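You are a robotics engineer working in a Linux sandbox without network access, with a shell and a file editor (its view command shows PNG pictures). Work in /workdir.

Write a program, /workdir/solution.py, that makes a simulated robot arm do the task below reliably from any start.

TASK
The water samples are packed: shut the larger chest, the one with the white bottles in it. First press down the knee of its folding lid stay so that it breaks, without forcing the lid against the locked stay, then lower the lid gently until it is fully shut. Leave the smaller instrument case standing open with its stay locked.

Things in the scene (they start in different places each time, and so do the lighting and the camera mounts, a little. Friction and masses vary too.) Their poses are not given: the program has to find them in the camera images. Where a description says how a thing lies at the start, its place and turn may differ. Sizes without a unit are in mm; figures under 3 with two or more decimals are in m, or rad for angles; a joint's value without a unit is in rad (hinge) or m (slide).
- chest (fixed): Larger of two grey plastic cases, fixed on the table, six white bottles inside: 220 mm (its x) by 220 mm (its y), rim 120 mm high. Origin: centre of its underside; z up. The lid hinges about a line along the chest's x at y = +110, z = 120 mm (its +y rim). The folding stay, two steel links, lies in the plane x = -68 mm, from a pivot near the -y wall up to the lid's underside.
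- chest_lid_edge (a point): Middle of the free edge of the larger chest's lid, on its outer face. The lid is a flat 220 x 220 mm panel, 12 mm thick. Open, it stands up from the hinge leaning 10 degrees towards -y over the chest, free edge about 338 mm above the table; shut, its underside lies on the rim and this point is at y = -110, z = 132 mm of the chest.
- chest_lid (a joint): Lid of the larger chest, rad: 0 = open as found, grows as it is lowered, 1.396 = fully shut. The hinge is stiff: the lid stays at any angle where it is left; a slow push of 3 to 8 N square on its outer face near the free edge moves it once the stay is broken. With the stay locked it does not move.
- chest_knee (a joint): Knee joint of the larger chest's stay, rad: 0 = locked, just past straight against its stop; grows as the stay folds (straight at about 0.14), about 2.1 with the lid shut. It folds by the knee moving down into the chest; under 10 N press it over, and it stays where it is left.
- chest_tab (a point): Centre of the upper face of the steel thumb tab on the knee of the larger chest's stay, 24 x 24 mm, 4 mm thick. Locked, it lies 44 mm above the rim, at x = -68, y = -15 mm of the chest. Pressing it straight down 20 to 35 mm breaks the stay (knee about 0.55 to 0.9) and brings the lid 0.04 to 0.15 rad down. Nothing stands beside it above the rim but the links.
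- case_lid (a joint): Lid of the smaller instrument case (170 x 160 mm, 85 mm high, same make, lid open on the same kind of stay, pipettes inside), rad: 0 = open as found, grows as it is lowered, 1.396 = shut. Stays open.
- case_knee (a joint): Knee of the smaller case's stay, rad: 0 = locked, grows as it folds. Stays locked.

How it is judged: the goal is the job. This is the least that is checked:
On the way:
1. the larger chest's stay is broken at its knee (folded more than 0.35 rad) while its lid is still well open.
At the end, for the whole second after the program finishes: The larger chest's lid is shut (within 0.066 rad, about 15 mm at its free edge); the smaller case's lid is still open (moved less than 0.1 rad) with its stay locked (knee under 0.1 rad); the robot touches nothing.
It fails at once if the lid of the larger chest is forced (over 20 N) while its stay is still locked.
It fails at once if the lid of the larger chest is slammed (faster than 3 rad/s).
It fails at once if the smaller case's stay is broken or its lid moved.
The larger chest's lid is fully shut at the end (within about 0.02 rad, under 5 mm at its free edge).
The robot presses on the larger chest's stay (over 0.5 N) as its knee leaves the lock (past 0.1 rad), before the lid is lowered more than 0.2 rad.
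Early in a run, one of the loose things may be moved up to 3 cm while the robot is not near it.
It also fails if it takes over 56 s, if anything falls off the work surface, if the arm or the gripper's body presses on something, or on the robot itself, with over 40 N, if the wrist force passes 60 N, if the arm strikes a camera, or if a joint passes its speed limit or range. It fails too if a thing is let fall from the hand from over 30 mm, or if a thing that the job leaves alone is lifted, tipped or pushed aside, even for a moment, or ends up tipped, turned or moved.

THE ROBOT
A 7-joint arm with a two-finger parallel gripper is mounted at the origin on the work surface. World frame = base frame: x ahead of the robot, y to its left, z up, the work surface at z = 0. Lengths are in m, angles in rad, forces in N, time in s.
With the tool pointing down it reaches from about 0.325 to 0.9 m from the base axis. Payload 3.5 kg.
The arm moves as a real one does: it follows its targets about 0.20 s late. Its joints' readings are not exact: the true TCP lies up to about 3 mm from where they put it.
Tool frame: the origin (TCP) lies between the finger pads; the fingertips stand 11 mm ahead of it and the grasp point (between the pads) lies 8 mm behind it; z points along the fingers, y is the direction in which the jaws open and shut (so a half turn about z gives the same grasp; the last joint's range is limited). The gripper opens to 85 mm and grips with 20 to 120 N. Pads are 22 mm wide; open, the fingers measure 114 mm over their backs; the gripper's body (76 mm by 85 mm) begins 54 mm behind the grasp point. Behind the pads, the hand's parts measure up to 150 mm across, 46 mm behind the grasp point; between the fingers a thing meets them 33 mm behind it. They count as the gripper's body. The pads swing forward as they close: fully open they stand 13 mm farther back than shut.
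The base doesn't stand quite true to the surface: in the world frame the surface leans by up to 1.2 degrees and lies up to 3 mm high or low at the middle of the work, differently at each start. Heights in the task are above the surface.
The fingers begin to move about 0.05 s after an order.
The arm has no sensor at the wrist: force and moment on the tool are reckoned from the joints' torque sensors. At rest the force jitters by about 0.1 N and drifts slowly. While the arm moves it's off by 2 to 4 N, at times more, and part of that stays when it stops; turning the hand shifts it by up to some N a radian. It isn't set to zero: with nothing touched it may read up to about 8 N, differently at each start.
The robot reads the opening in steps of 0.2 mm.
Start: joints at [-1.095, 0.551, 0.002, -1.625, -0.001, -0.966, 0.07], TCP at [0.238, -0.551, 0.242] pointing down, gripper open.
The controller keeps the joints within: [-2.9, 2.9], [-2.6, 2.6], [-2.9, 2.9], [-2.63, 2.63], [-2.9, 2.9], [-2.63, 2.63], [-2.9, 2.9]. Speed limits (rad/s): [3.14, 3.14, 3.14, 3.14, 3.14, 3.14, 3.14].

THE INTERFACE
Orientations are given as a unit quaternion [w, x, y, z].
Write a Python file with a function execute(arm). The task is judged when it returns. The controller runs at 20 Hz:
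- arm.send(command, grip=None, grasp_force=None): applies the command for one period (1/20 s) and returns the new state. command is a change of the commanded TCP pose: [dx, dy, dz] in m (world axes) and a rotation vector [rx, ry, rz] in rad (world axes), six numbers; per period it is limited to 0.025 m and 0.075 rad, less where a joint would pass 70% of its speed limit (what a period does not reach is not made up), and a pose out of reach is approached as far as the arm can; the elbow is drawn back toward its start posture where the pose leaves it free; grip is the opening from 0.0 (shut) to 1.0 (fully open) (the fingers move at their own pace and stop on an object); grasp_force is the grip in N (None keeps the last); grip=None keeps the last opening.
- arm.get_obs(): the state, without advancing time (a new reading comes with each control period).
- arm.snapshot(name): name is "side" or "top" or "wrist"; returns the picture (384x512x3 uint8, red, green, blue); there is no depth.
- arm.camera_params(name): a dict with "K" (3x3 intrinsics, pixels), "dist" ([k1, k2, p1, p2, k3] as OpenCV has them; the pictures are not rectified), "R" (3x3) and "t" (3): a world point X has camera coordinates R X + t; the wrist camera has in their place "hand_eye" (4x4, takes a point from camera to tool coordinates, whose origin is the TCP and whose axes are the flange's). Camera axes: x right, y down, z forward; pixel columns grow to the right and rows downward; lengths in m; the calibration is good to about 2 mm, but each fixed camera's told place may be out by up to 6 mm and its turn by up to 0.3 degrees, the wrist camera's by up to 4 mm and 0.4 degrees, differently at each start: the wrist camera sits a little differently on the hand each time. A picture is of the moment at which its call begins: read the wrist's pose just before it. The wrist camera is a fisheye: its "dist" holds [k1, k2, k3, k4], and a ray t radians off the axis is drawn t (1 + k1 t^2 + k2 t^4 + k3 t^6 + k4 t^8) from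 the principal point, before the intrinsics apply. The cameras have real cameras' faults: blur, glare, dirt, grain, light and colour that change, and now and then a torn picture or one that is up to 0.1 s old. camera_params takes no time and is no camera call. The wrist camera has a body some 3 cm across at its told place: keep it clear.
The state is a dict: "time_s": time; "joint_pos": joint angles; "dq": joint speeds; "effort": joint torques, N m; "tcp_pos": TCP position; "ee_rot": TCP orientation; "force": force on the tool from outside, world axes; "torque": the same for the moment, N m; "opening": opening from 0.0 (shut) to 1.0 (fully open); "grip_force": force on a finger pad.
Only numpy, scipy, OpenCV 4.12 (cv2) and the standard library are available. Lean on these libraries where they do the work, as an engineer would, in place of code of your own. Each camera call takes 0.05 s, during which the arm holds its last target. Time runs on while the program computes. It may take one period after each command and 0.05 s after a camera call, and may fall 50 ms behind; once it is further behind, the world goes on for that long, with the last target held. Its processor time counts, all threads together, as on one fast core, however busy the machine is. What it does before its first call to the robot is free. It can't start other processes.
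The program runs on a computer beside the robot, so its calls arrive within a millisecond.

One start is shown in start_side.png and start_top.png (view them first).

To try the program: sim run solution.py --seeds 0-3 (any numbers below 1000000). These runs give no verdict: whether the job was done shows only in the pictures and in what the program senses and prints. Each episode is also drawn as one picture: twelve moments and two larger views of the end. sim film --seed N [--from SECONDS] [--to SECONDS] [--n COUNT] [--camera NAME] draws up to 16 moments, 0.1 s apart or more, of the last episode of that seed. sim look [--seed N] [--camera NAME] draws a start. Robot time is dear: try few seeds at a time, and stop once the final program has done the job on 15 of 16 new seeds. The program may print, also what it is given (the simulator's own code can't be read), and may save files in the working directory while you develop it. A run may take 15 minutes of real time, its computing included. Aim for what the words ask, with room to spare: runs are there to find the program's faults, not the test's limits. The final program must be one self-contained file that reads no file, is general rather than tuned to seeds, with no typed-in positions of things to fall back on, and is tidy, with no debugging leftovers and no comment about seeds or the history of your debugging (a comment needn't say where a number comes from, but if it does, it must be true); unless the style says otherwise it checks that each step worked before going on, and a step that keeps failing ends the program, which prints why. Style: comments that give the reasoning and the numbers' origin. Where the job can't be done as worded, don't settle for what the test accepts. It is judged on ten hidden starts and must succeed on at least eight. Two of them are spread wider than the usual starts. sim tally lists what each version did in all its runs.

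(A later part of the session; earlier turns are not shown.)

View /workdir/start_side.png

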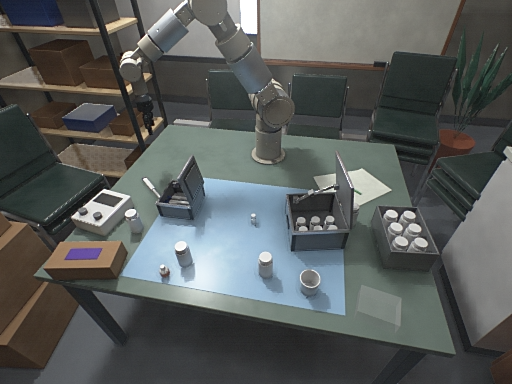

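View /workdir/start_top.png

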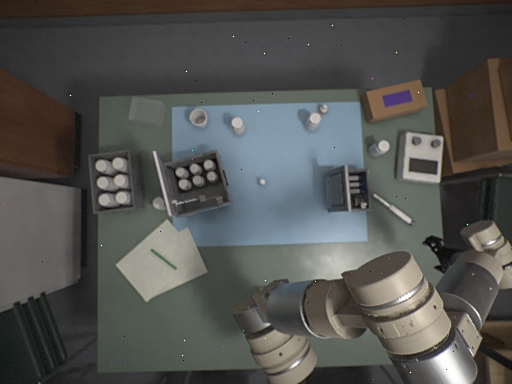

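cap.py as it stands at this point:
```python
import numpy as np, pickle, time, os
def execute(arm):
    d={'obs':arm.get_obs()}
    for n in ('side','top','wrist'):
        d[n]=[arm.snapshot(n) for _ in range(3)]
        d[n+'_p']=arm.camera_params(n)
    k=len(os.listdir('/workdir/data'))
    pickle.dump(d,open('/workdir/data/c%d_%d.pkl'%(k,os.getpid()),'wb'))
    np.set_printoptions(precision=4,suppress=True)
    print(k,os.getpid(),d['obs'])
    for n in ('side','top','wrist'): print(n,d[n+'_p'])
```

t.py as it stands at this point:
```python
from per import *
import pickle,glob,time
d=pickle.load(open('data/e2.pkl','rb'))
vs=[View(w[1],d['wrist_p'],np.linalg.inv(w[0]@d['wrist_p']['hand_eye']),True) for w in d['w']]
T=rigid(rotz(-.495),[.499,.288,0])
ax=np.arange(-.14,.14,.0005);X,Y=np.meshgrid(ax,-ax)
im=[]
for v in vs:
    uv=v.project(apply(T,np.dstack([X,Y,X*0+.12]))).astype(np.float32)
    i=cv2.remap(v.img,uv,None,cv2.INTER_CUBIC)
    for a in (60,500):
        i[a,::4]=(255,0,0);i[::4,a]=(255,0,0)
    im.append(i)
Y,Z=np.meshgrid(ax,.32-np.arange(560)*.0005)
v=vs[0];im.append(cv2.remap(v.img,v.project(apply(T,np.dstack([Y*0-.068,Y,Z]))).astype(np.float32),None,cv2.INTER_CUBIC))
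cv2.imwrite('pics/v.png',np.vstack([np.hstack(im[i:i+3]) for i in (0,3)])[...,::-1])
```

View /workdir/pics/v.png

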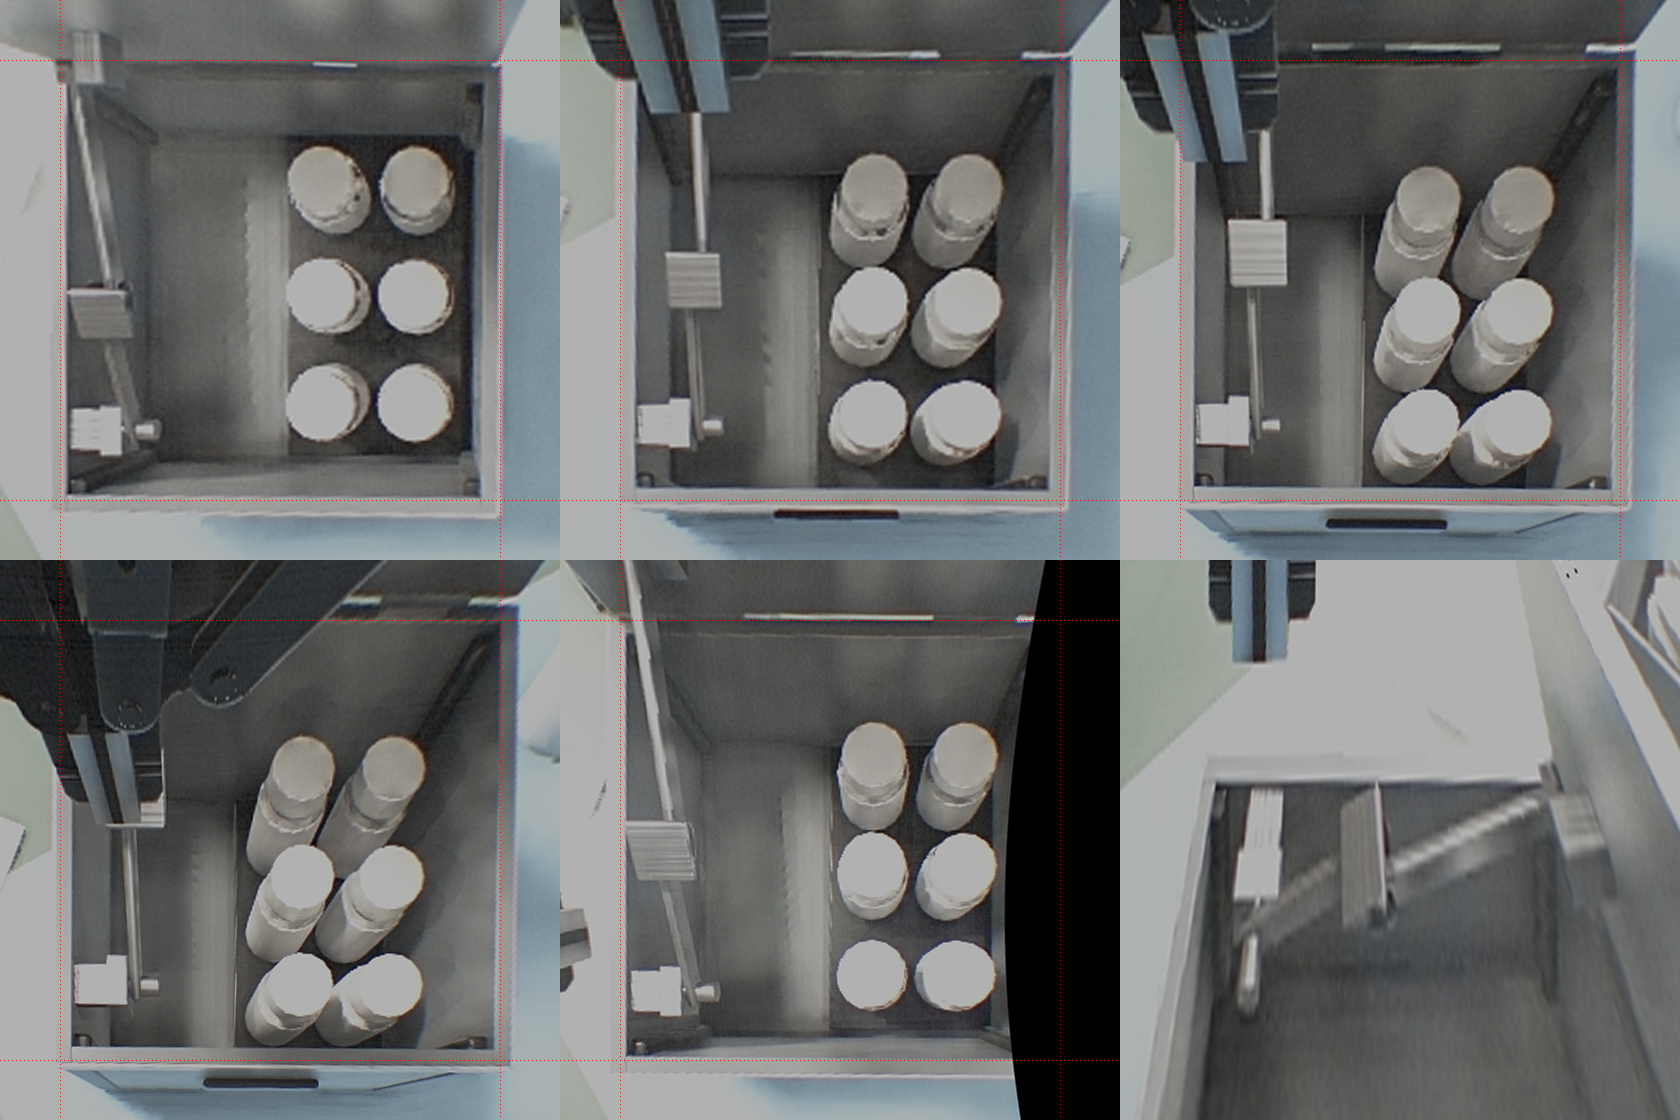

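```bash
cd /workdir; cat > solution.py <<'E'
"""Shut the larger chest: find it, break its lid stay at the knee, lower the lid.

The chest is found by matching its edges, first in the two fixed cameras and then close up
with the wrist camera.  The shut fingertips do all the pushing.  Below 0.28 m the hand keeps
over the chest itself, so it clears the smaller case (0.245 m tall with its lid up) on
whichever side that stands.  Units: m, rad, N, s.  Poses are 4x4 matrices.
"""
import cv2
import numpy as np
from scipy.optimize import differential_evolution
from scipy.spatial.transform import Rotation

# ---- The chest, in its own frame (from the task unless noted) ----
SIDE = 0.220
RIM = 0.120
WALL = 0.008                 # measured in wrist pictures
LID_THICK = 0.012
LID_SHUT = 1.396
TAB = np.array([-0.068, -0.015, 0.164])

# ---- The robot ----
DT = 0.05
TIP_AHEAD = 0.011            # shut fingertips ahead of the TCP (task)
TIP_HALF = np.array([0.011, 0.0075])   # half the tip's end face: pad width (task), pad thickness (pictures)
SHOULDER = np.array([0.0, 0.0, 0.344])  # these three are fitted to logged joint angles and TCP poses
WRIST_BEHIND = 0.327
ARM_LENGTH = 0.919           # shoulder to wrist with the elbow straight
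# Boxes in tool coordinates, with room for the hand-eye error, round what the wrist camera sees of the hand.
HAND_BOXES = [((-0.020, -0.025, -0.030), (0.020, 0.025, 0.018)),
              ((-0.025, -0.080, -0.110), (0.025, 0.080, -0.015))]

# ---- The plan ----
TRAVEL_Z = 0.42              # TCP height that clears the open lid (0.338) by 70 mm at the tips
PRESS_TILT = np.radians(15)  # hand leans away from the lid: clears it, and meets the sloping tab squarer
PRESS_DEPTHS = (0.030, 0.036, 0.040)   # the task asks for 20-35 mm; deeper only if the lid did not follow
TAB_DRIFT = 0.33             # the knee swings about the stay's front pivot: +y travel per unit of descent
BROKEN_ANGLE = 0.04          # the lid comes down this far at knee 0.55 (task)
PUSH_X = -0.030              # a little on the robot's side of the lid's middle, for reach
PUSH_RADIUS = 0.190          # 30 mm inside the free edge, well over the pose error
PUSH_TILTS = np.radians((-15, -22))    # hand leans to the hinge side (lid open, lid shut), away from the case
MIN_MATCH = 0.30


class Failure(Exception):
    """A step that could not be done or confirmed."""


# ------------------------------------------------------------------ geometry

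def rigid(rotation, position):
    pose = np.eye(4)
    pose[:3, :3], pose[:3, 3] = rotation, position
    return pose


def turn(axis, angle):
    return Rotation.from_euler(axis, angle).as_matrix()


def apply(pose, points):
    return np.asarray(points) @ pose[:3, :3].T + pose[:3, 3]


def lid_frame(angle):
    """Lid in the chest: origin on the hinge, the free edge at y = -SIDE, z out of the outer face."""
    return rigid(turn("x", angle - LID_SHUT), (0, SIDE / 2, RIM))


BODY = ((-SIDE / 2, -SIDE / 2, 0), (SIDE / 2, SIDE / 2, RIM))
OPENING = ((WALL - SIDE / 2, WALL - SIDE / 2, RIM), (SIDE / 2 - WALL, SIDE / 2 - WALL, RIM))
LID = ((-SIDE / 2, -SIDE, 0), (SIDE / 2, 0, LID_THICK))


def edge_pieces(box, frame, length=0.02):
    """The edges of a box cut into short pieces, as end points (n, 2, 3)."""
    size = np.subtract(box[1], box[0])
    pieces = []
    for axis in range(3):
        count = int(size[axis] / length)
        if count == 0:
            continue
        spans = [(box[0][k],) if k == axis else sorted({box[0][k], box[1][k]}) for k in range(3)]
        for start in np.stack(np.meshgrid(*spans), -1).reshape(-1, 3):
            knots = start + np.outer(np.linspace(0, size[axis], count + 1), np.eye(3)[axis])
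            pieces.append(np.stack([knots[:-1], knots[1:]], 1))
    return apply(frame, np.concatenate(pieces))


def hidden(points, eye, box, frame):
    """Which points the box hides from the eye.  It is shrunk 0.5 mm so as not to hide its own edges."""
    inverse = np.linalg.inv(frame)
    points = apply(inverse, points)
    ray = apply(inverse, eye) - points + 1e-12
    low, high = (np.add(box[0], 5e-4) - points) / ray, (np.subtract(box[1], 5e-4) - points) / ray
    enter, leave = np.minimum(low, high).max(1), np.maximum(low, high).min(1)
    return np.maximum(enter, 0) < np.minimum(leave, 1)


# ------------------------------------------------------------------ vision

class View:
    """One camera's picture of the still scene, with its projection."""

    def __init__(self, arm, name, tool=None):
        params = arm.camera_params(name)
        self.K, self.dist, self.tool = params["K"], np.asarray(params["dist"]), tool
        if tool is None:
            self.to_camera = rigid(params["R"], params["t"])
        else:
            self.to_camera = np.linalg.inv(tool @ params["hand_eye"])
        self.eye = np.linalg.inv(self.to_camera)[:3, 3]
        # The median of five drops torn pictures and most grain; the logarithm makes an edge's
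        # strength independent of exposure, with an offset that keeps dark noise small.
        picture = np.median([arm.snapshot(name) for _ in range(5)], axis=0).astype(np.float32)
        self.image = np.log(cv2.GaussianBlur(picture, (0, 0), 0.8) + 20)

    def project(self, points):
        local = apply(self.to_camera, points).reshape(-1, 1, 3)
        local[..., 2] = np.maximum(local[..., 2], 1e-3)
        zero = np.zeros(3)
        if self.tool is None:
            pixels, _ = cv2.projectPoints(local, zero, zero, self.K, self.dist)
        else:
            pixels, _ = cv2.fisheye.projectPoints(local, zero, zero, self.K, self.dist[:4])
        return pixels.reshape(*np.shape(points)[:-1], 2)

    def sample(self, pixels):
        flat = pixels.reshape(len(pixels), -1, 2).astype(np.float32)
        values = cv2.remap(self.image, flat, None, cv2.INTER_LINEAR, borderMode=cv2.BORDER_REPLICATE)
        return values.reshape(*pixels.shape[:-1], 3)

    def visible_edges(self, chest, angle, lid_only=False):
        """World end points of the chest's edge pieces that this camera can see."""
        lid = chest @ lid_frame(angle)
        pieces = edge_pieces(LID, lid)
        if not lid_only:
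            pieces = np.concatenate([pieces, edge_pieces(BODY, chest), edge_pieces(OPENING, chest)])
        middles = pieces.mean(1)
        blockers = [(BODY, chest), (LID, lid)]
        if self.tool is not None:
            blockers += [(box, self.tool) for box in HAND_BOXES]
        seen = ~np.any([hidden(middles, self.eye, *blocker) for blocker in blockers], axis=0)
        ends = self.project(pieces)
        seen &= np.all((ends > 4) & (ends < np.subtract(self.image.shape[1::-1], 5)), axis=(1, 2))
        seen &= np.linalg.norm(ends[:, 1] - ends[:, 0], axis=1) > 1.5    # not seen end-on
        return pieces[seen]

    def edge_profiles(self, pieces, offsets):
        """Edge strength (0..1) of each piece when moved sideways by the offsets (px), and that direction."""
        ends = self.project(pieces)
        along = ends[:, 1] - ends[:, 0]
        normals = along[:, ::-1] * (1, -1) / np.linalg.norm(along, axis=1, keepdims=True)
        line = ends[:, None, 0] + np.linspace(0.1, 0.9, 7)[:, None] * along[:, None]
        normal = normals[:, None, None]
        grid = line[:, None] + offsets[:, None, None] * normal
        # Averaging the signed step along the piece keeps straight edges and cancels grain.
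        step = (self.sample(grid + 0.5 * normal) - self.sample(grid - 0.5 * normal)).mean(2)
        strength = np.sqrt((step ** 2).mean(2))
        return strength / (strength + 0.05), normals     # half credit at 5 % of contrast per pixel


def search_chest(views, count=10):
    """Likely chest poses anywhere within the arm's reach, at any yaw.

    The chest's level edges lie at three known heights.  The pictures are warped onto those
    planes, where a box filter adds up the evidence for an edge at every position at once.
    """
    cell, half_cells, centre = 0.004, 160, np.array([0.6, 0.0])
    axis = np.arange(-half_cells, half_cells + 1) * cell
    xs, ys = np.meshgrid(axis + centre[0], axis + centre[1])
    _, lid_y, lid_z = apply(lid_frame(0), (0, -SIDE, LID_THICK / 2))
    half = SIDE / 2
    # Height: [(runs along y, x, y, weight)].  Edges that are often hidden count half; the lid's
    # free edge counts double, being all that tells the four sides apart.
    edges = {RIM: [(False, 0, -half, 1), (False, 0, half, 0.5), (True, half, 0, 1), (True, -half, 0, 1)],
             lid_z: [(False, 0, lid_y, 2)],
             0.0: [(False, 0, -half, 0.5), (False, 0, half, 0.5), (True, half, 0, 0.5), (True, -half, 0, 0.5)]}
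    directions = {}     # gradient direction as a double-angle vector, saturating with contrast
    for height in edges:
        directions[height] = 0
        for view in views:
            plane = view.sample(view.project(np.dstack([xs, ys, np.full_like(xs, height)])))
            gx, gy = cv2.Sobel(plane, -1, 1, 0) / 8, cv2.Sobel(plane, -1, 0, 1) / 8
            xx, yy, xy = (gx * gx).mean(2), (gy * gy).mean(2), (gx * gy).mean(2)
            directions[height] += np.dstack([xx - yy, 2 * xy]) / (xx + yy + 0.03 ** 2)[..., None]

    outside = np.hypot(xs - centre[0], ys - centre[1]) > 0.48      # keeps the whole chest on the grid
    length = round(SIDE / cell)
    peaks = []
    for yaw in np.radians(np.arange(-180, 180, 3)):
        warp = cv2.getRotationMatrix2D((half_cells, half_cells), np.degrees(yaw), 1)
        score = np.zeros(xs.shape, np.float32)
        for height, lines in edges.items():
            field = directions[height] @ np.float32([np.cos(2 * yaw), np.sin(2 * yaw)])
            field = cv2.warpAffine(field, warp, xs.shape)
            for along_y, x, y, weight in lines:
                agreeing = np.maximum(field if along_y else -field, 0)
                power = cv2.blur(agreeing ** 2, (3, length) if along_y else (length, 3))
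                score += weight * np.roll(np.sqrt(np.abs(power)), (-round(y / cell), -round(x / cell)), (0, 1))
        score[outside] = 0
        for _ in range(2):
            _, best, _, (column, row) = cv2.minMaxLoc(score)
            position = np.r_[centre, 0] + turn("z", yaw) @ (axis[column], axis[row], 0)
            peaks.append((best, rigid(turn("z", yaw), position)))
            cv2.circle(score, (column, row), 10, 0, -1)

    poses = []
    for _, pose in sorted(peaks, key=lambda peak: -peak[0]):
        if all(np.linalg.norm(pose[:3, 3] - other[:3, 3]) > 0.03 or pose[:3, 0] @ other[:3, 0] < np.cos(0.3)
               for other in poses):
            poses.append(pose)
    return poses[:count]


def fit_chest(views, chest, shift, slack):
    """Best pose of the open chest near a guess, and the share of edge strength it explains.

    `shift` bounds the move (m); each picture may also slide by `slack` px, for calibration error.
    The rim's inner and outer edges are only 8 mm apart and trap a local fit, so the search is global.
    """
    pivot = apply(chest, (0, 0, RIM))
    offsets = np.arange(-45, 45.1, 0.5)
    profiles, jacobians = [], []
    for index, view in enumerate(views):
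        pieces = view.visible_edges(chest, 0.0)
        if len(pieces) == 0:
            return chest, 0.0
        profile, normals = view.edge_profiles(pieces, offsets)
        middles = pieces.mean(1)
        pixels = view.project(middles)
        motions = list(np.eye(3)) + [np.cross(axis, middles - pivot) for axis in np.eye(3)]
        jacobian = np.zeros((len(pieces), 6 + 2 * len(views)))      # sideways px per unit of each unknown
        for k, motion in enumerate(motions):
            jacobian[:, k] = ((view.project(middles + 1e-4 * motion) - pixels) * normals).sum(1) / 1e-4
        jacobian[:, 6 + 2 * index:8 + 2 * index] = normals
        profiles.append(profile)
        jacobians.append(jacobian)
    profiles, jacobian = np.concatenate(profiles), np.concatenate(jacobians)
    rows = np.arange(len(profiles))[:, None]
    # The table leans up to 1.2 degrees (0.021); the search's yaw is good to about one 3 degree step.
    limits = np.array([shift, shift, 0.6 * shift, 0.025, 0.025, 0.07] + [slack] * 2 * len(views))

    def cost(unknowns):
        place = np.clip((jacobian @ unknowns - offsets[0]) / 0.5, 0, len(offsets) - 1.001)
        low = place.astype(int)
        strength = profiles[rows, low] * (low + 1 - place) + profiles[rows, low + 1] * (place - low)
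        return 0.005 * ((unknowns / limits[:, None]) ** 2).sum(0) - strength.mean(0)   # a tie-break only

    best = differential_evolution(cost, np.c_[-limits, limits], x0=np.zeros_like(limits), maxiter=120, tol=1e-3,
                                  recombination=0.9, vectorized=True, updating="deferred", polish=False, rng=0)
    rotation = Rotation.from_rotvec(best.x[3:6]).as_matrix()
    return rigid(rotation, pivot + best.x[:3] - rotation @ pivot) @ chest, -best.fun


def lid_angle(view, chest, low, high):
    """Lid angle within [low, high] whose outline best matches the picture, and that match."""
    angles = np.arange(low, high, 0.004)
    matches = []
    for angle in angles:
        pieces = view.visible_edges(chest, angle, lid_only=True)
        matches.append(view.edge_profiles(pieces, np.array([-1.0, 0.0, 1.0]))[0].mean() if len(pieces) else 0.0)
    return angles[np.argmax(matches)], max(matches)


# ------------------------------------------------------------------ motion

class Hand:
    """Moves the shut gripper along paths, keeping track of the commanded pose."""

    def __init__(self, arm):
        self.arm = arm
        self.target = self.pose()
        self.bias = arm.get_obs()["force"]

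    def pose(self):
        state = self.arm.get_obs()
        return rigid(Rotation.from_quat(state["ee_rot"], scalar_first=True).as_matrix(), state["tcp_pos"])

    def force(self):
        return self.arm.get_obs()["force"] - self.bias

    @staticmethod
    def difference(start, goal):
        return np.r_[goal[:3, 3] - start[:3, 3], Rotation.from_matrix(goal[:3, :3] @ start[:3, :3].T).as_rotvec()]

    def step(self, pose):
        self.arm.send(self.difference(self.target, pose), grip=0.0, grasp_force=60)
        self.target = pose

    def wait(self, seconds):
        for _ in range(round(seconds / DT)):
            self.step(self.target)

    def tare(self):
        """Zero the force; the hand must be at rest and touch nothing."""
        readings = []
        for _ in range(4):
            self.step(self.target)
            readings.append(self.arm.get_obs()["force"])
        self.bias = np.mean(readings, axis=0)

    def follow(self, poses, limit):
        """Go through the poses, one a period.  Over `limit` N, go back to where the hand is and return False."""
        for pose in poses:
            self.step(pose)
            if np.linalg.norm(self.force()) > limit:
                self.step(self.pose())      # cancels the 0.2 s of travel the arm has yet to make
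                return False
        return True

    def line(self, goal, speed, ease=True):
        """Poses along a straight line at a mean `speed`, turning at no more than a mean 0.7 rad/s."""
        start, change = self.target, self.difference(self.target, goal)
        seconds = max(np.linalg.norm(change[:3]) / speed, np.linalg.norm(change[3:]) / 0.7, 0.3)
        shares = np.linspace(0, 1, int(seconds / DT) + 2)[1:]
        if ease:
            shares = (1 - np.cos(np.pi * shares)) / 2
        return [rigid(Rotation.from_rotvec(share * change[3:]).as_matrix() @ start[:3, :3],
                      start[:3, 3] + share * change[:3]) for share in shares]

    def move(self, goal, speed=0.22):
        """Move through free air.  The eased peak, 1.57 times the mean, stays under the 0.5 m/s command limit."""
        if not self.follow(self.line(goal, speed), limit=25):
            raise Failure("the hand met something on its way")

    def reach(self, goal, speed=0.22):
        """Move, come to rest, and make up whatever the controller dropped on the way."""
        for _ in range(3):
            self.move(goal, speed)
            self.wait(0.45)
            error = self.difference(self.pose(), goal)
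            if np.linalg.norm(error[:3]) < 0.002 and np.linalg.norm(error[3:]) < 0.02:
                return
            self.target = self.pose()
        raise Failure("the arm cannot reach %s" % np.round(goal[:3, 3], 3))

    def rise(self):
        """Straight up to the travel height."""
        above = self.target.copy()
        above[2, 3] = max(above[2, 3], TRAVEL_Z)
        self.move(above)

    def look(self, pose):
        self.reach(pose)
        return View(self.arm, "wrist", self.pose())


def tip_pose(chest, point, tilt=0.0, lean=0.0):
    """TCP pose with the fingertips at a point of the chest.

    The wrist camera is on the chest's +x side, clear of the lid.  `tilt` lays the hand over
    towards the chest's -y, `lean` towards its -x, the side the robot is on.
    """
    rotation = turn("x", tilt) @ turn("y", -lean) @ np.diag([1.0, -1.0, -1.0])
    return chest @ rigid(rotation, point - TIP_AHEAD * rotation[:, 2])


def least_lean(poses_for):
    """The smallest lean towards the robot with which all of poses_for(lean) keep the elbow bent."""
    for lean in np.radians(np.arange(0, 36, 5)):
        wrists = np.array([apply(pose, (0, 0, -WRIST_BEHIND)) for pose in poses_for(lean)])
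        if np.linalg.norm(wrists - SHOULDER, axis=1).max() < 0.95 * ARM_LENGTH:
            return lean
    raise Failure("the chest is out of reach")


def look_poses(chest):
    """Two places for the wrist camera, 0.1 m apart, that show the rim and the lid past the fingers."""
    def poses(lean):
        # The hand draws back as it leans, so that the camera stays aimed at the chest.
        x = -0.015 - 0.30 * np.tan(lean)
        return [tip_pose(chest, np.array([x, y, TRAVEL_Z - TIP_AHEAD]), 0.0, lean) for y in (-0.07, 0.03)]
    return poses(least_lean(poses))


def push_pose(chest, angle, lean):
    """TCP pose with the fingertips just touching the lid's outer face when that is at `angle`."""
    lid = lid_frame(angle)
    tilt = np.interp(angle, (0, LID_SHUT), PUSH_TILTS)
    face_axes = tip_pose(np.eye(4), np.zeros(3), tilt, lean)[:3, :2]
    corner = np.abs(lid[:3, 2] @ face_axes) @ TIP_HALF      # a corner of the tip's end face touches first
    return tip_pose(chest, apply(lid, (PUSH_X, -PUSH_RADIUS, LID_THICK + corner)), tilt, lean)


# ------------------------------------------------------------------ the job

def locate_chest(hand):
    """Pose of the chest, confirmed close up.  Leaves the hand above it."""
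    fixed = [View(hand.arm, "top"), View(hand.arm, "side")]
    # A fixed camera may be out by 6 mm and 0.3 degrees: about 3 px at this distance.
    fits = [fit_chest(fixed, pose, shift=0.015, slack=2.5) for pose in search_chest(fixed)]
    fits.sort(key=lambda fit: -fit[1])
    print("fixed-camera matches:", np.round([match for _, match in fits], 2))
    hand.rise()
    for guess, _ in fits[:2]:
        chest = rigid(turn("z", np.arctan2(guess[1, 0], guess[0, 0])), np.r_[guess[:2, 3], 0])
        views = [hand.look(pose) for pose in look_poses(chest)]
        for shift in (0.020, 0.008):     # the second pass starts close, where the linearised fit is exact
            chest, match = fit_chest(views, chest, shift, slack=1.0)
        print("chest at %s, yaw %.2f, match %.2f"
              % (np.round(chest[:3, 3], 4), np.arctan2(chest[1, 0], chest[0, 0]), match))
        if match > MIN_MATCH:
            return chest
    raise Failure("the wrist camera did not confirm the chest")


def break_stay(hand, chest):
    """Press the tab down; returns the lid's angle once the camera shows that the stay has folded."""
    def at_depth(depth, lean):
        return tip_pose(chest, TAB + depth * np.array([0, TAB_DRIFT, -1]), PRESS_TILT, lean)

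    # Backing off along the press line stays in front of the lid all the way up.
    lean = least_lean(lambda lean: [at_depth(-0.20, lean)])
    clear, ready = at_depth(-0.20, lean), at_depth(-0.015, lean)
    for depth in PRESS_DEPTHS:
        hand.move(clear)
        hand.reach(ready, speed=0.15)
        hand.tare()
        # The knee takes under 10 N and the reading is off by up to 4 N in motion; more is a jam.
        hand.follow(hand.line(at_depth(depth, lean), 0.018, ease=False), limit=20)
        hand.wait(0.4)
        hand.follow(hand.line(ready, 0.08), limit=np.inf)
        hand.move(clear)
        angle, match = lid_angle(hand.look(look_poses(chest)[0]), chest, -0.04, 0.5)
        print("pressed %.0f mm: lid at %.3f rad, match %.2f" % (1000 * depth, angle, match))
        if angle > BROKEN_ANGLE and match > MIN_MATCH:
            return angle
    raise Failure("the stay did not fold, so the lid is left alone")


def lower_lid(hand, chest, angle):
    """Push the lid round its hinge from `angle` until it stops on the rim."""
    start = angle - 0.10        # 19 mm behind the outer face
    lean = least_lean(lambda lean: [rigid(np.eye(3), (0, 0, 0.07)) @ push_pose(chest, start, lean)])

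    def arc(begin, end, rate):
        return [push_pose(chest, a, lean) for a in np.linspace(begin, end, int(abs(end - begin) / rate / DT) + 2)[1:]]

    behind = push_pose(chest, start, lean)
    hand.move(rigid(np.eye(3), (0, 0, 0.07)) @ behind)
    hand.reach(behind, speed=0.10)
    hand.tare()
    near_shut = LID_SHUT - 0.07
    if not hand.follow(arc(start, angle + 0.08, 0.10), limit=15):
        raise Failure("the lid does not give way")
    if not hand.follow(arc(angle + 0.08, near_shut, 0.25), limit=22):
        raise Failure("the lid jammed on its way down")
    stopped = not hand.follow(arc(near_shut, LID_SHUT + 0.08, 0.04), limit=18)
    hand.wait(0.3)
    print("stopped", stopped, hand.difference(push_pose(chest, LID_SHUT, lean), hand.pose()))
    hand.follow(hand.line(push_pose(chest, near_shut - 0.1, lean), 0.06), limit=np.inf)
    hand.rise()
    print(lid_angle(hand.look(look_poses(chest)[0]), chest, LID_SHUT - 0.5, LID_SHUT + 0.05))


def execute(arm):
    hand = Hand(arm)
    try:
        chest = locate_chest(hand)
        angle = break_stay(hand, chest)
        lower_lid(hand, chest, angle)
        print("done: the chest is shut")
    except Failure as reason:
        print("stopped:", reason)
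E
cat > devtail.py <<'E'

import pickle as _p, os as _os
_ex=execute
class _Proxy:
    def __init__(s,a): s.a=a; s.log=[]; s.pics=[]; s.par={n:a.camera_params(n) for n in('top','side','wrist')}
    def send(s,c,**k):
        o=s.a.send(c,**k); s.log.append((np.array(c),o)); return o
    def get_obs(s): return s.a.get_obs()
    def camera_params(s,n): return s.par[n]
    def snapshot(s,n):
        o=s.a.get_obs(); i=s.a.snapshot(n); s.pics.append((n,o,i)); return i
_st={}
_lc=locate_chest
def locate_chest(h):
    _st['chest']=_lc(h); _st['hand']=h; return _st['chest']
def execute(arm):
    p=_Proxy(arm)
    try: _ex(p)
    finally:
        o=p.par['top']['t']
        name='/workdir/data/r%03d_%d.pkl'%(len(_os.listdir('/workdir/data')),abs(o[0]*1e5))
        _p.dump(dict(log=p.log,pics=p.pics,par=p.par,chest=_st.get('chest')),open(name,'wb'));print(name)
E
cat > off.py <<'E'
import pickle,numpy as np,cv2,time
from solution import *
class Fake:
    def __init__(s,ims,par): s.ims=ims;s.par=par;s.k=0
    def camera_params(s,n): return s.par
    def snapshot(s,n): s.k+=1;return s.ims[s.k%len(s.ims)]
def mk(ims,par,tool=None):
    v=View(Fake(ims,par),'x',tool);v.raw=np.median(ims,0).astype(np.uint8);return v
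def opose(o): return rigid(Rotation.from_quat(o['ee_rot'],scalar_first=True).as_matrix(),o['tcp_pos'])
def load(f):
    d=pickle.load(open(f,'rb'));P=d['pics'];vs=[]
    for i in range(0,len(P)-4,5):
        n,o,_=P[i];vs.append(mk([p[2] for p in P[i:i+5]],d['par'][n],opose(o) if n=='wrist' else None))
    d['views']=vs;return d
def draw(v,T,angle=0,k=2):
    im=cv2.resize(v.raw,None,fx=k,fy=k,interpolation=cv2.INTER_CUBIC)
    for u in v.project(v.visible_edges(T,angle).mean(1)): cv2.circle(im,tuple(np.round((u+.5)*k-.5).astype(int).tolist()),max(1,int(k)),(255,0,0),-1)
    u=v.project(apply(T,TAB[None]))[0];cv2.circle(im,tuple(np.round((u+.5)*k-.5).astype(int).tolist()),3,(0,255,0),-1)
    return im
def desc(T): return np.round(np.r_[T[:3,3],Rotation.from_matrix(T[:3,:3]).as_euler('xyz')],4)
E
cat > t.py <<'E'
from off import *
np.set_printoptions(suppress=True,linewidth=150)
for f in ('c1_1182','e2'):
    d=pickle.load(open('data/%s.pkl'%f,'rb'))
    vs=[mk(d[n],d[n+'_p']) for n in ('top','side')]
    t=time.process_time();ps=search_chest(vs);print(time.process_time()-t)
    fits=[fit_chest(vs,p,.015,2.5) for p in ps];print(time.process_time()-t)
    for T,m in fits: print(desc(T),round(m,3))
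W=[mk([w[1]],d['wrist_p'],w[0]) for w in d['w']]
ims=[]
for sel in ([0],[0,4],[1,2]):
    T=ps[0];v=[W[i] for i in sel]
    for s in (.02,.008): T,m=fit_chest(v,T,s,1.);print(sel,desc(T),m,apply(T,TAB))
    print(lid_angle(v[0],T,-.04,.5))
    if len(sel)>1: ims.append(np.hstack([draw(x,T) for x in v]))
cv2.imwrite('pics/v.png',np.vstack(ims)[...,::-1])
E
python3 t.py
```

View /workdir/pics/v.png

```text
3.1260782999999996
5.869186569
[ 0.5897 -0.2828 -0.0082  0.0108  0.0172  0.4691] 0.595
[ 0.5068  0.1191 -0.0017  0.0003  0.0143 -3.043 ] 0.395
[ 0.5952 -0.2806 -0.0037 -0.0008 -0.0022 -1.0995] 0.465
[ 0.5904 -0.2813 -0.0039  0.0089 -0.0038 -2.6663] 0.507
[ 0.591  -0.2813 -0.0026  0.0024  0.0038  2.0476] 0.483
[ 0.5657  0.1204 -0.0008  0.0012 -0.0136 -3.048 ] 0.315
[ 0.4337  0.1107 -0.0003 -0.0014  0.0036 -2.9665] 0.353
[ 0.6129 -0.277  -0.003  -0.0054 -0.0071  0.7156] 0.452
[ 0.5795 -0.2919 -0.0068  0.0098  0.0162  0.4701] 0.562
[ 0.6353 -0.3909 -0.002  -0.0024 -0.0012 -1.3013] 0.397
2.9346302509999997
5.361419691
[ 0.4964  0.2888 -0.0029  0.016  -0.0009 -0.5069] 0.618
[ 0.4994  0.2882 -0.0025  0.0149 -0.0105  1.0448] 0.495
[ 0.5821  0.2412  0.0014  0.0126  0.0018 -0.4985] 0.399
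[ 0.5709  0.4202 -0.0018  0.0135  0.0042  2.6412] 0.39
[ 0.561   0.472   0.0026  0.0037 -0.0007 -3.1153] 0.437
[ 0.4997  0.2898  0.0007 -0.0138  0.0059 -2.0821] 0.477
[ 0.6685  0.4043 -0.0011 -0.0243  0.0045 -3.1345] 0.376
[ 0.4983  0.3202  0.002  -0.0013  0.0065 -0.1153] 0.44
[ 0.5024  0.304   0.0016 -0.0074  0.0117 -0.7164] 0.458
[ 0.5156  0.3147 -0.0055  0.0069 -0.0037  2.6326] 0.432
[0] [ 0.4978  0.2895 -0.0092  0.0008  0.0045 -0.4974] 0.5710770357101557 [0.43143655 0.30825284 0.15504578]
[0] [ 0.4978  0.2895 -0.0092  0.0008  0.0045 -0.4974] 0.5771384066283967 [0.43143655 0.30825284 0.15504578]
(np.float64(-3.469446951953614e-17), np.float32(0.5679549))
[0, 4] [ 0.4979  0.2891 -0.0094 -0.0001  0.0042 -0.4986] 0.5245701105893555 [0.43161584 0.30814269 0.15493431]
[0, 4] [ 0.4974  0.2892 -0.0099 -0.0004  0.0047 -0.4982] 0.5297883440717545 [0.43124767 0.30816453 0.15446805]
(np.float64(-3.469446951953614e-17), np.float32(0.5601485))
[1, 2] [ 0.4993  0.2876  0.0074  0.02    0.0048 -0.5005] 0.5892069154721077 [0.43158696 0.30382649 0.17141645]
[1, 2] [ 0.499   0.2877  0.008   0.0205  0.0049 -0.5003] 0.5980505369822147 [0.43127878 0.30386792 0.17198077]
(np.float64(0.42399999999999965), np.float32(0.33927116))
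```

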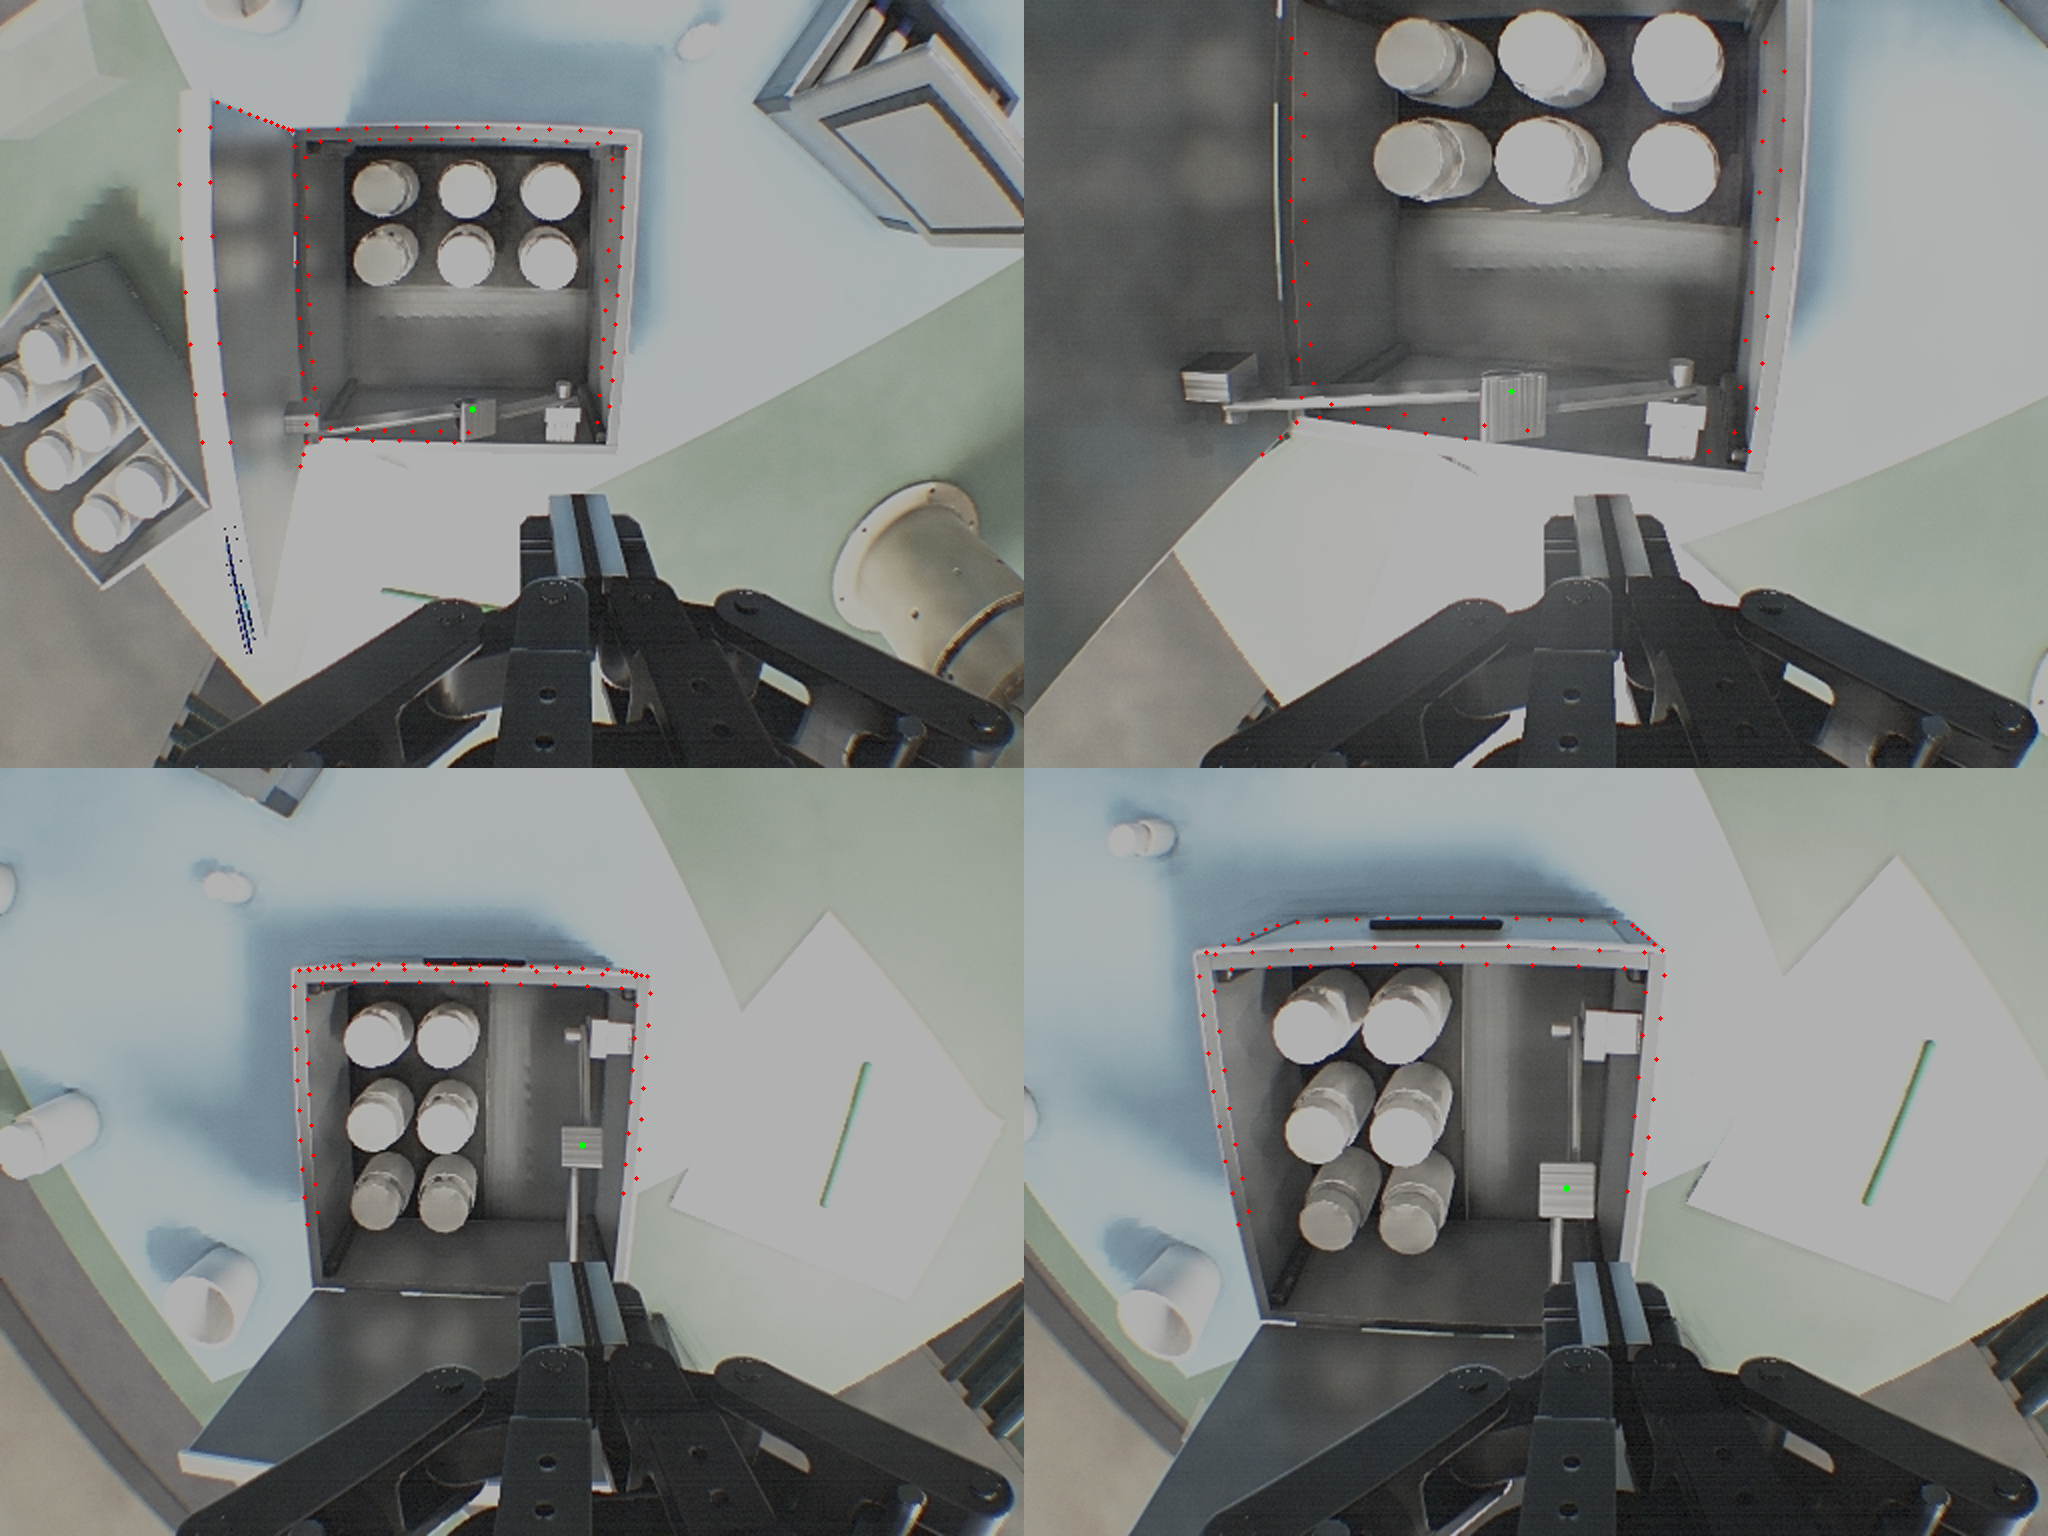

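```bash
cd /workdir; cat > t.py <<'E'
from off import *
np.set_printoptions(suppress=True,linewidth=150)
d=pickle.load(open('data/e2.pkl','rb'))
W=[mk([w[1]],d['wrist_p'],w[0]) for w in d['w']]
for sel in ([0],[0,4]):
  for z in (0,.004,.008):
    T=rigid(turn('z',-.5),[.498,.285,z]);v=[W[i] for i in sel]
    for s in (.005,.003): T,m=fit_chest(v,T,s,1.)
    print(sel,desc(T),m,apply(T,TAB))
cv2.imwrite('pics/v.png',np.hstack([draw(x,T) for x in v])[...,::-1])
E
python3 t.py
```

View /workdir/pics/v.png

```text
[0] [ 0.4963  0.2859  0.0048  0.0127 -0.002  -0.4999] 0.545179919226596 [0.42810662 0.30364411 0.16846055]
[0] [ 0.496   0.2861  0.0051  0.0129 -0.0017 -0.4999] 0.5535855923386208 [0.4278222  0.30381836 0.16875696]
[0] [ 0.4966  0.285   0.008   0.0152 -0.0107 -0.5065] 0.5500922254879367 [0.42708469 0.30351315 0.17100784]
[0, 4] [ 0.5009  0.2906 -0.0034  0.019  -0.009  -0.5064] 0.5178099953778961 [0.43133554 0.30841989 0.15967213]
[0, 4] [ 0.4961  0.285   0.0076  0.0142 -0.0078 -0.5045] 0.5412722969086147 [0.42704442 0.30330134 0.17082347]
[0, 4] [ 0.4959  0.2846  0.008   0.0128 -0.0069 -0.5041] 0.5404601982697156 [0.42708531 0.30301934 0.17132966]
```

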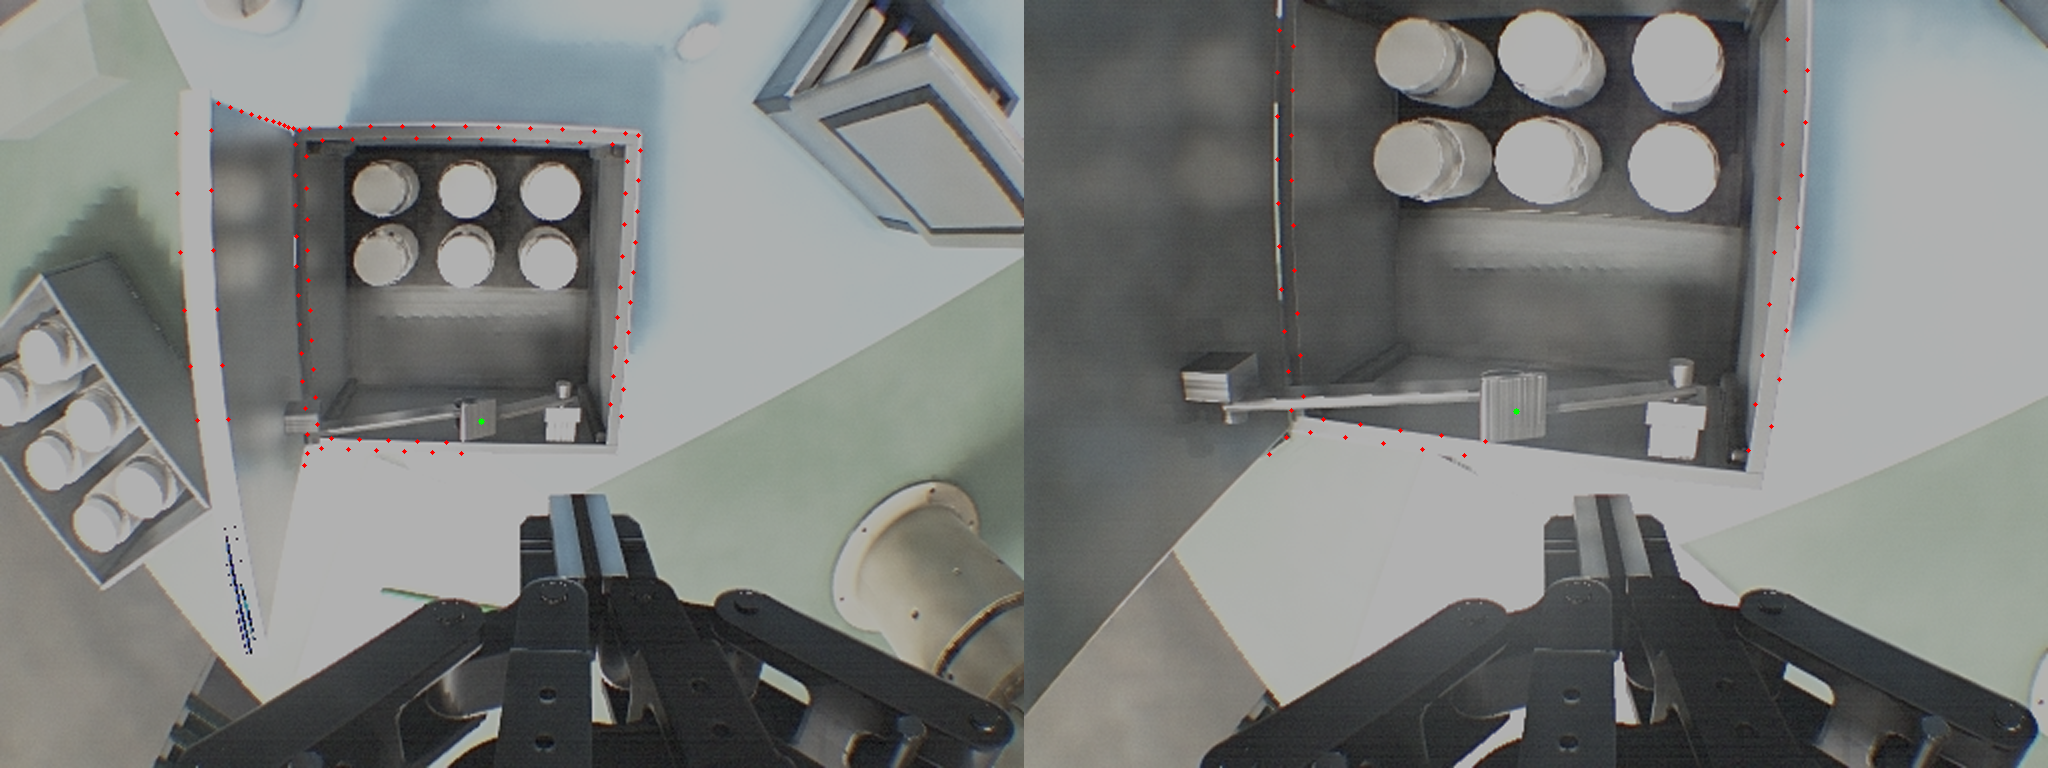

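```bash
cd /workdir; python3 - <<'E'
s=open('solution.py').read()
def rep(a,b):
    global s
    assert s.count(a)==1,a
    s=s.replace(a,b)
rep('''TAB = np.array([-0.068, -0.015, 0.164])
''','''TAB = np.array([-0.068, -0.015, 0.164])
TAB_HALF = 0.012
TAB_SLOPE = np.radians(28)   # it rises towards the lid with the links; measured in wrist pictures
''')
rep('''HAND_BOXES = [((-0.020, -0.025, -0.030), (0.020, 0.025, 0.018)),
              ((-0.025, -0.080, -0.110), (0.025, 0.080, -0.015))]''','''HAND_BOXES = [((-0.016, -0.020, -0.030), (0.016, 0.020, 0.015)),
              ((-0.022, -0.075, -0.110), (0.022, 0.075, -0.022))]''')
rep('''LID = ((-SIDE / 2, -SIDE, 0), (SIDE / 2, 0, LID_THICK))
''','''LID = ((-SIDE / 2, -SIDE, 0), (SIDE / 2, 0, LID_THICK))
TAB_FACE = ((-TAB_HALF, -TAB_HALF, 0), (TAB_HALF, TAB_HALF, 0))
''')
rep('''        """World end points of the chest's edge pieces that this camera can see."""
        lid = chest @ lid_frame(angle)
        pieces = edge_pieces(LID, lid)
        if not lid_only:
            pieces = np.concatenate([pieces, edge_pieces(BODY, chest), edge_pieces(OPENING, chest)])
''','''        """World end points of the chest's edge pieces that this camera can see, and their weights."""
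        lid = chest @ lid_frame(angle)
        parts = [(edge_pieces(LID, lid), 1)]
        if not lid_only:
            parts.append((edge_pieces(BODY, chest), 1))
            # Close up, the rim's inner edge shows against the dark inside even when glare washes out
            # the outer one; and the tab, though small, is what the fingers have to hit.
            close = self.tool is not None
            parts.append((edge_pieces(OPENING, chest), 2.5 if close else 1))
            if close:
                parts.append((edge_pieces(TAB_FACE, chest @ rigid(turn("x", TAB_SLOPE), TAB)), 5))
        pieces = np.concatenate([part for part, _ in parts])
        weights = np.concatenate([np.full(len(part), weight) for part, weight in parts])
''')
rep("return pieces[seen]","return pieces[seen], weights[seen]")
rep("profiles, jacobians = [], []","profiles, jacobians, weights = [], [], []")
rep("pieces = view.visible_edges(chest, 0.0)","pieces, weight = view.visible_edges(chest, 0.0)")
rep('''        jacobians.append(jacobian)
    profiles, jacobian = np.concatenate(profiles), np.concatenate(jacobians)
''','''        jacobians.append(jacobian)
        weights.append(weight)
    profiles, jacobian, weights = np.concatenate(profiles), np.concatenate(jacobians), np.concatenate(weights)
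''')
rep('''        return 0.005 * ((unknowns / limits[:, None]) ** 2).sum(0) - strength.mean(0)   # a tie-break only''','''        tie_break = 0.005 * ((unknowns / limits[:, None]) ** 2).sum(0)
        return tie_break - weights @ strength / weights.sum()''')
rep("pieces = view.visible_edges(chest, angle, lid_only=True)","pieces, _ = view.visible_edges(chest, angle, lid_only=True)")
rep('''    """Two places for the wrist camera, 0.1 m apart, that show the rim and the lid past the fingers."""''','''    """Two places for the wrist camera, 0.18 m apart for parallax, that show rim and lid past the fingers."""''')
rep('''        x = -0.015 - 0.30 * np.tan(lean)
        return [tip_pose(chest, np.array([x, y, TRAVEL_Z - TIP_AHEAD]), 0.0, lean) for y in (-0.07, 0.03)]''','''        back = 0.15 * np.tan(lean)
        return [tip_pose(chest, np.array([x - back, y, TRAVEL_Z - TIP_AHEAD]), 0.0, lean)
                for x, y in ((0.0, 0.06), (-0.09, -0.09))]''')
rep("hand.look(look_poses(chest)[0]), chest, -0.04","hand.look(look_poses(chest)[1]), chest, -0.04")
rep("hand.look(look_poses(chest)[0]), chest, LID_SHUT","hand.look(look_poses(chest)[1]), chest, LID_SHUT")
open('solution.py','w').write(s)
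E
sed -i 's/visible_edges(T,angle).mean/visible_edges(T,angle)[0].mean/' off.py
cat > t.py <<'E'
from off import *
np.set_printoptions(suppress=True,linewidth=150)
d=pickle.load(open('data/e2.pkl','rb'))
W=[mk([w[1]],d['wrist_p'],w[0]) for w in d['w']]
for sel in ([0],[0,4]):
  for z in (-.008,0,.008):
    T=d['T']@rigid(np.eye(3),[0,0,z]);v=[W[i] for i in sel]
    for s in (.02,.008): T,m=fit_chest(v,T,s,1.)
    print(sel,desc(T),m,apply(T,TAB))
cv2.imwrite('pics/v.png',np.hstack([draw(x,T) for x in v])[...,::-1])
E
python3 t.py
```

```text
[0] [ 0.491   0.2937 -0.0064  0.0056  0.0262 -0.5056] 0.5265427403124808 [0.4275856  0.3105885  0.15925782]
[0] [ 0.4959  0.2859  0.0058  0.0118 -0.0005 -0.5023] 0.5988210663819222 [0.42807042 0.30388268 0.16962203]
[0] [ 0.4959  0.286   0.0059  0.0126 -0.0012 -0.5013] 0.5956276383008975 [0.42791804 0.30377305 0.16959383]
[0, 4] [ 0.4935  0.2962 -0.0041  0.0195  0.0223 -0.5007] 0.5104268586403538 [0.4283245  0.31116181 0.16099989]
[0, 4] [ 0.4951  0.2857  0.008   0.0136  0.0118 -0.5051] 0.5659170957528169 [0.42890071 0.30257307 0.17252917]
[0, 4] [ 0.495   0.2857  0.008   0.0135  0.0111 -0.5056] 0.5665788982375557 [0.42877828 0.30269648 0.17249319]
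```

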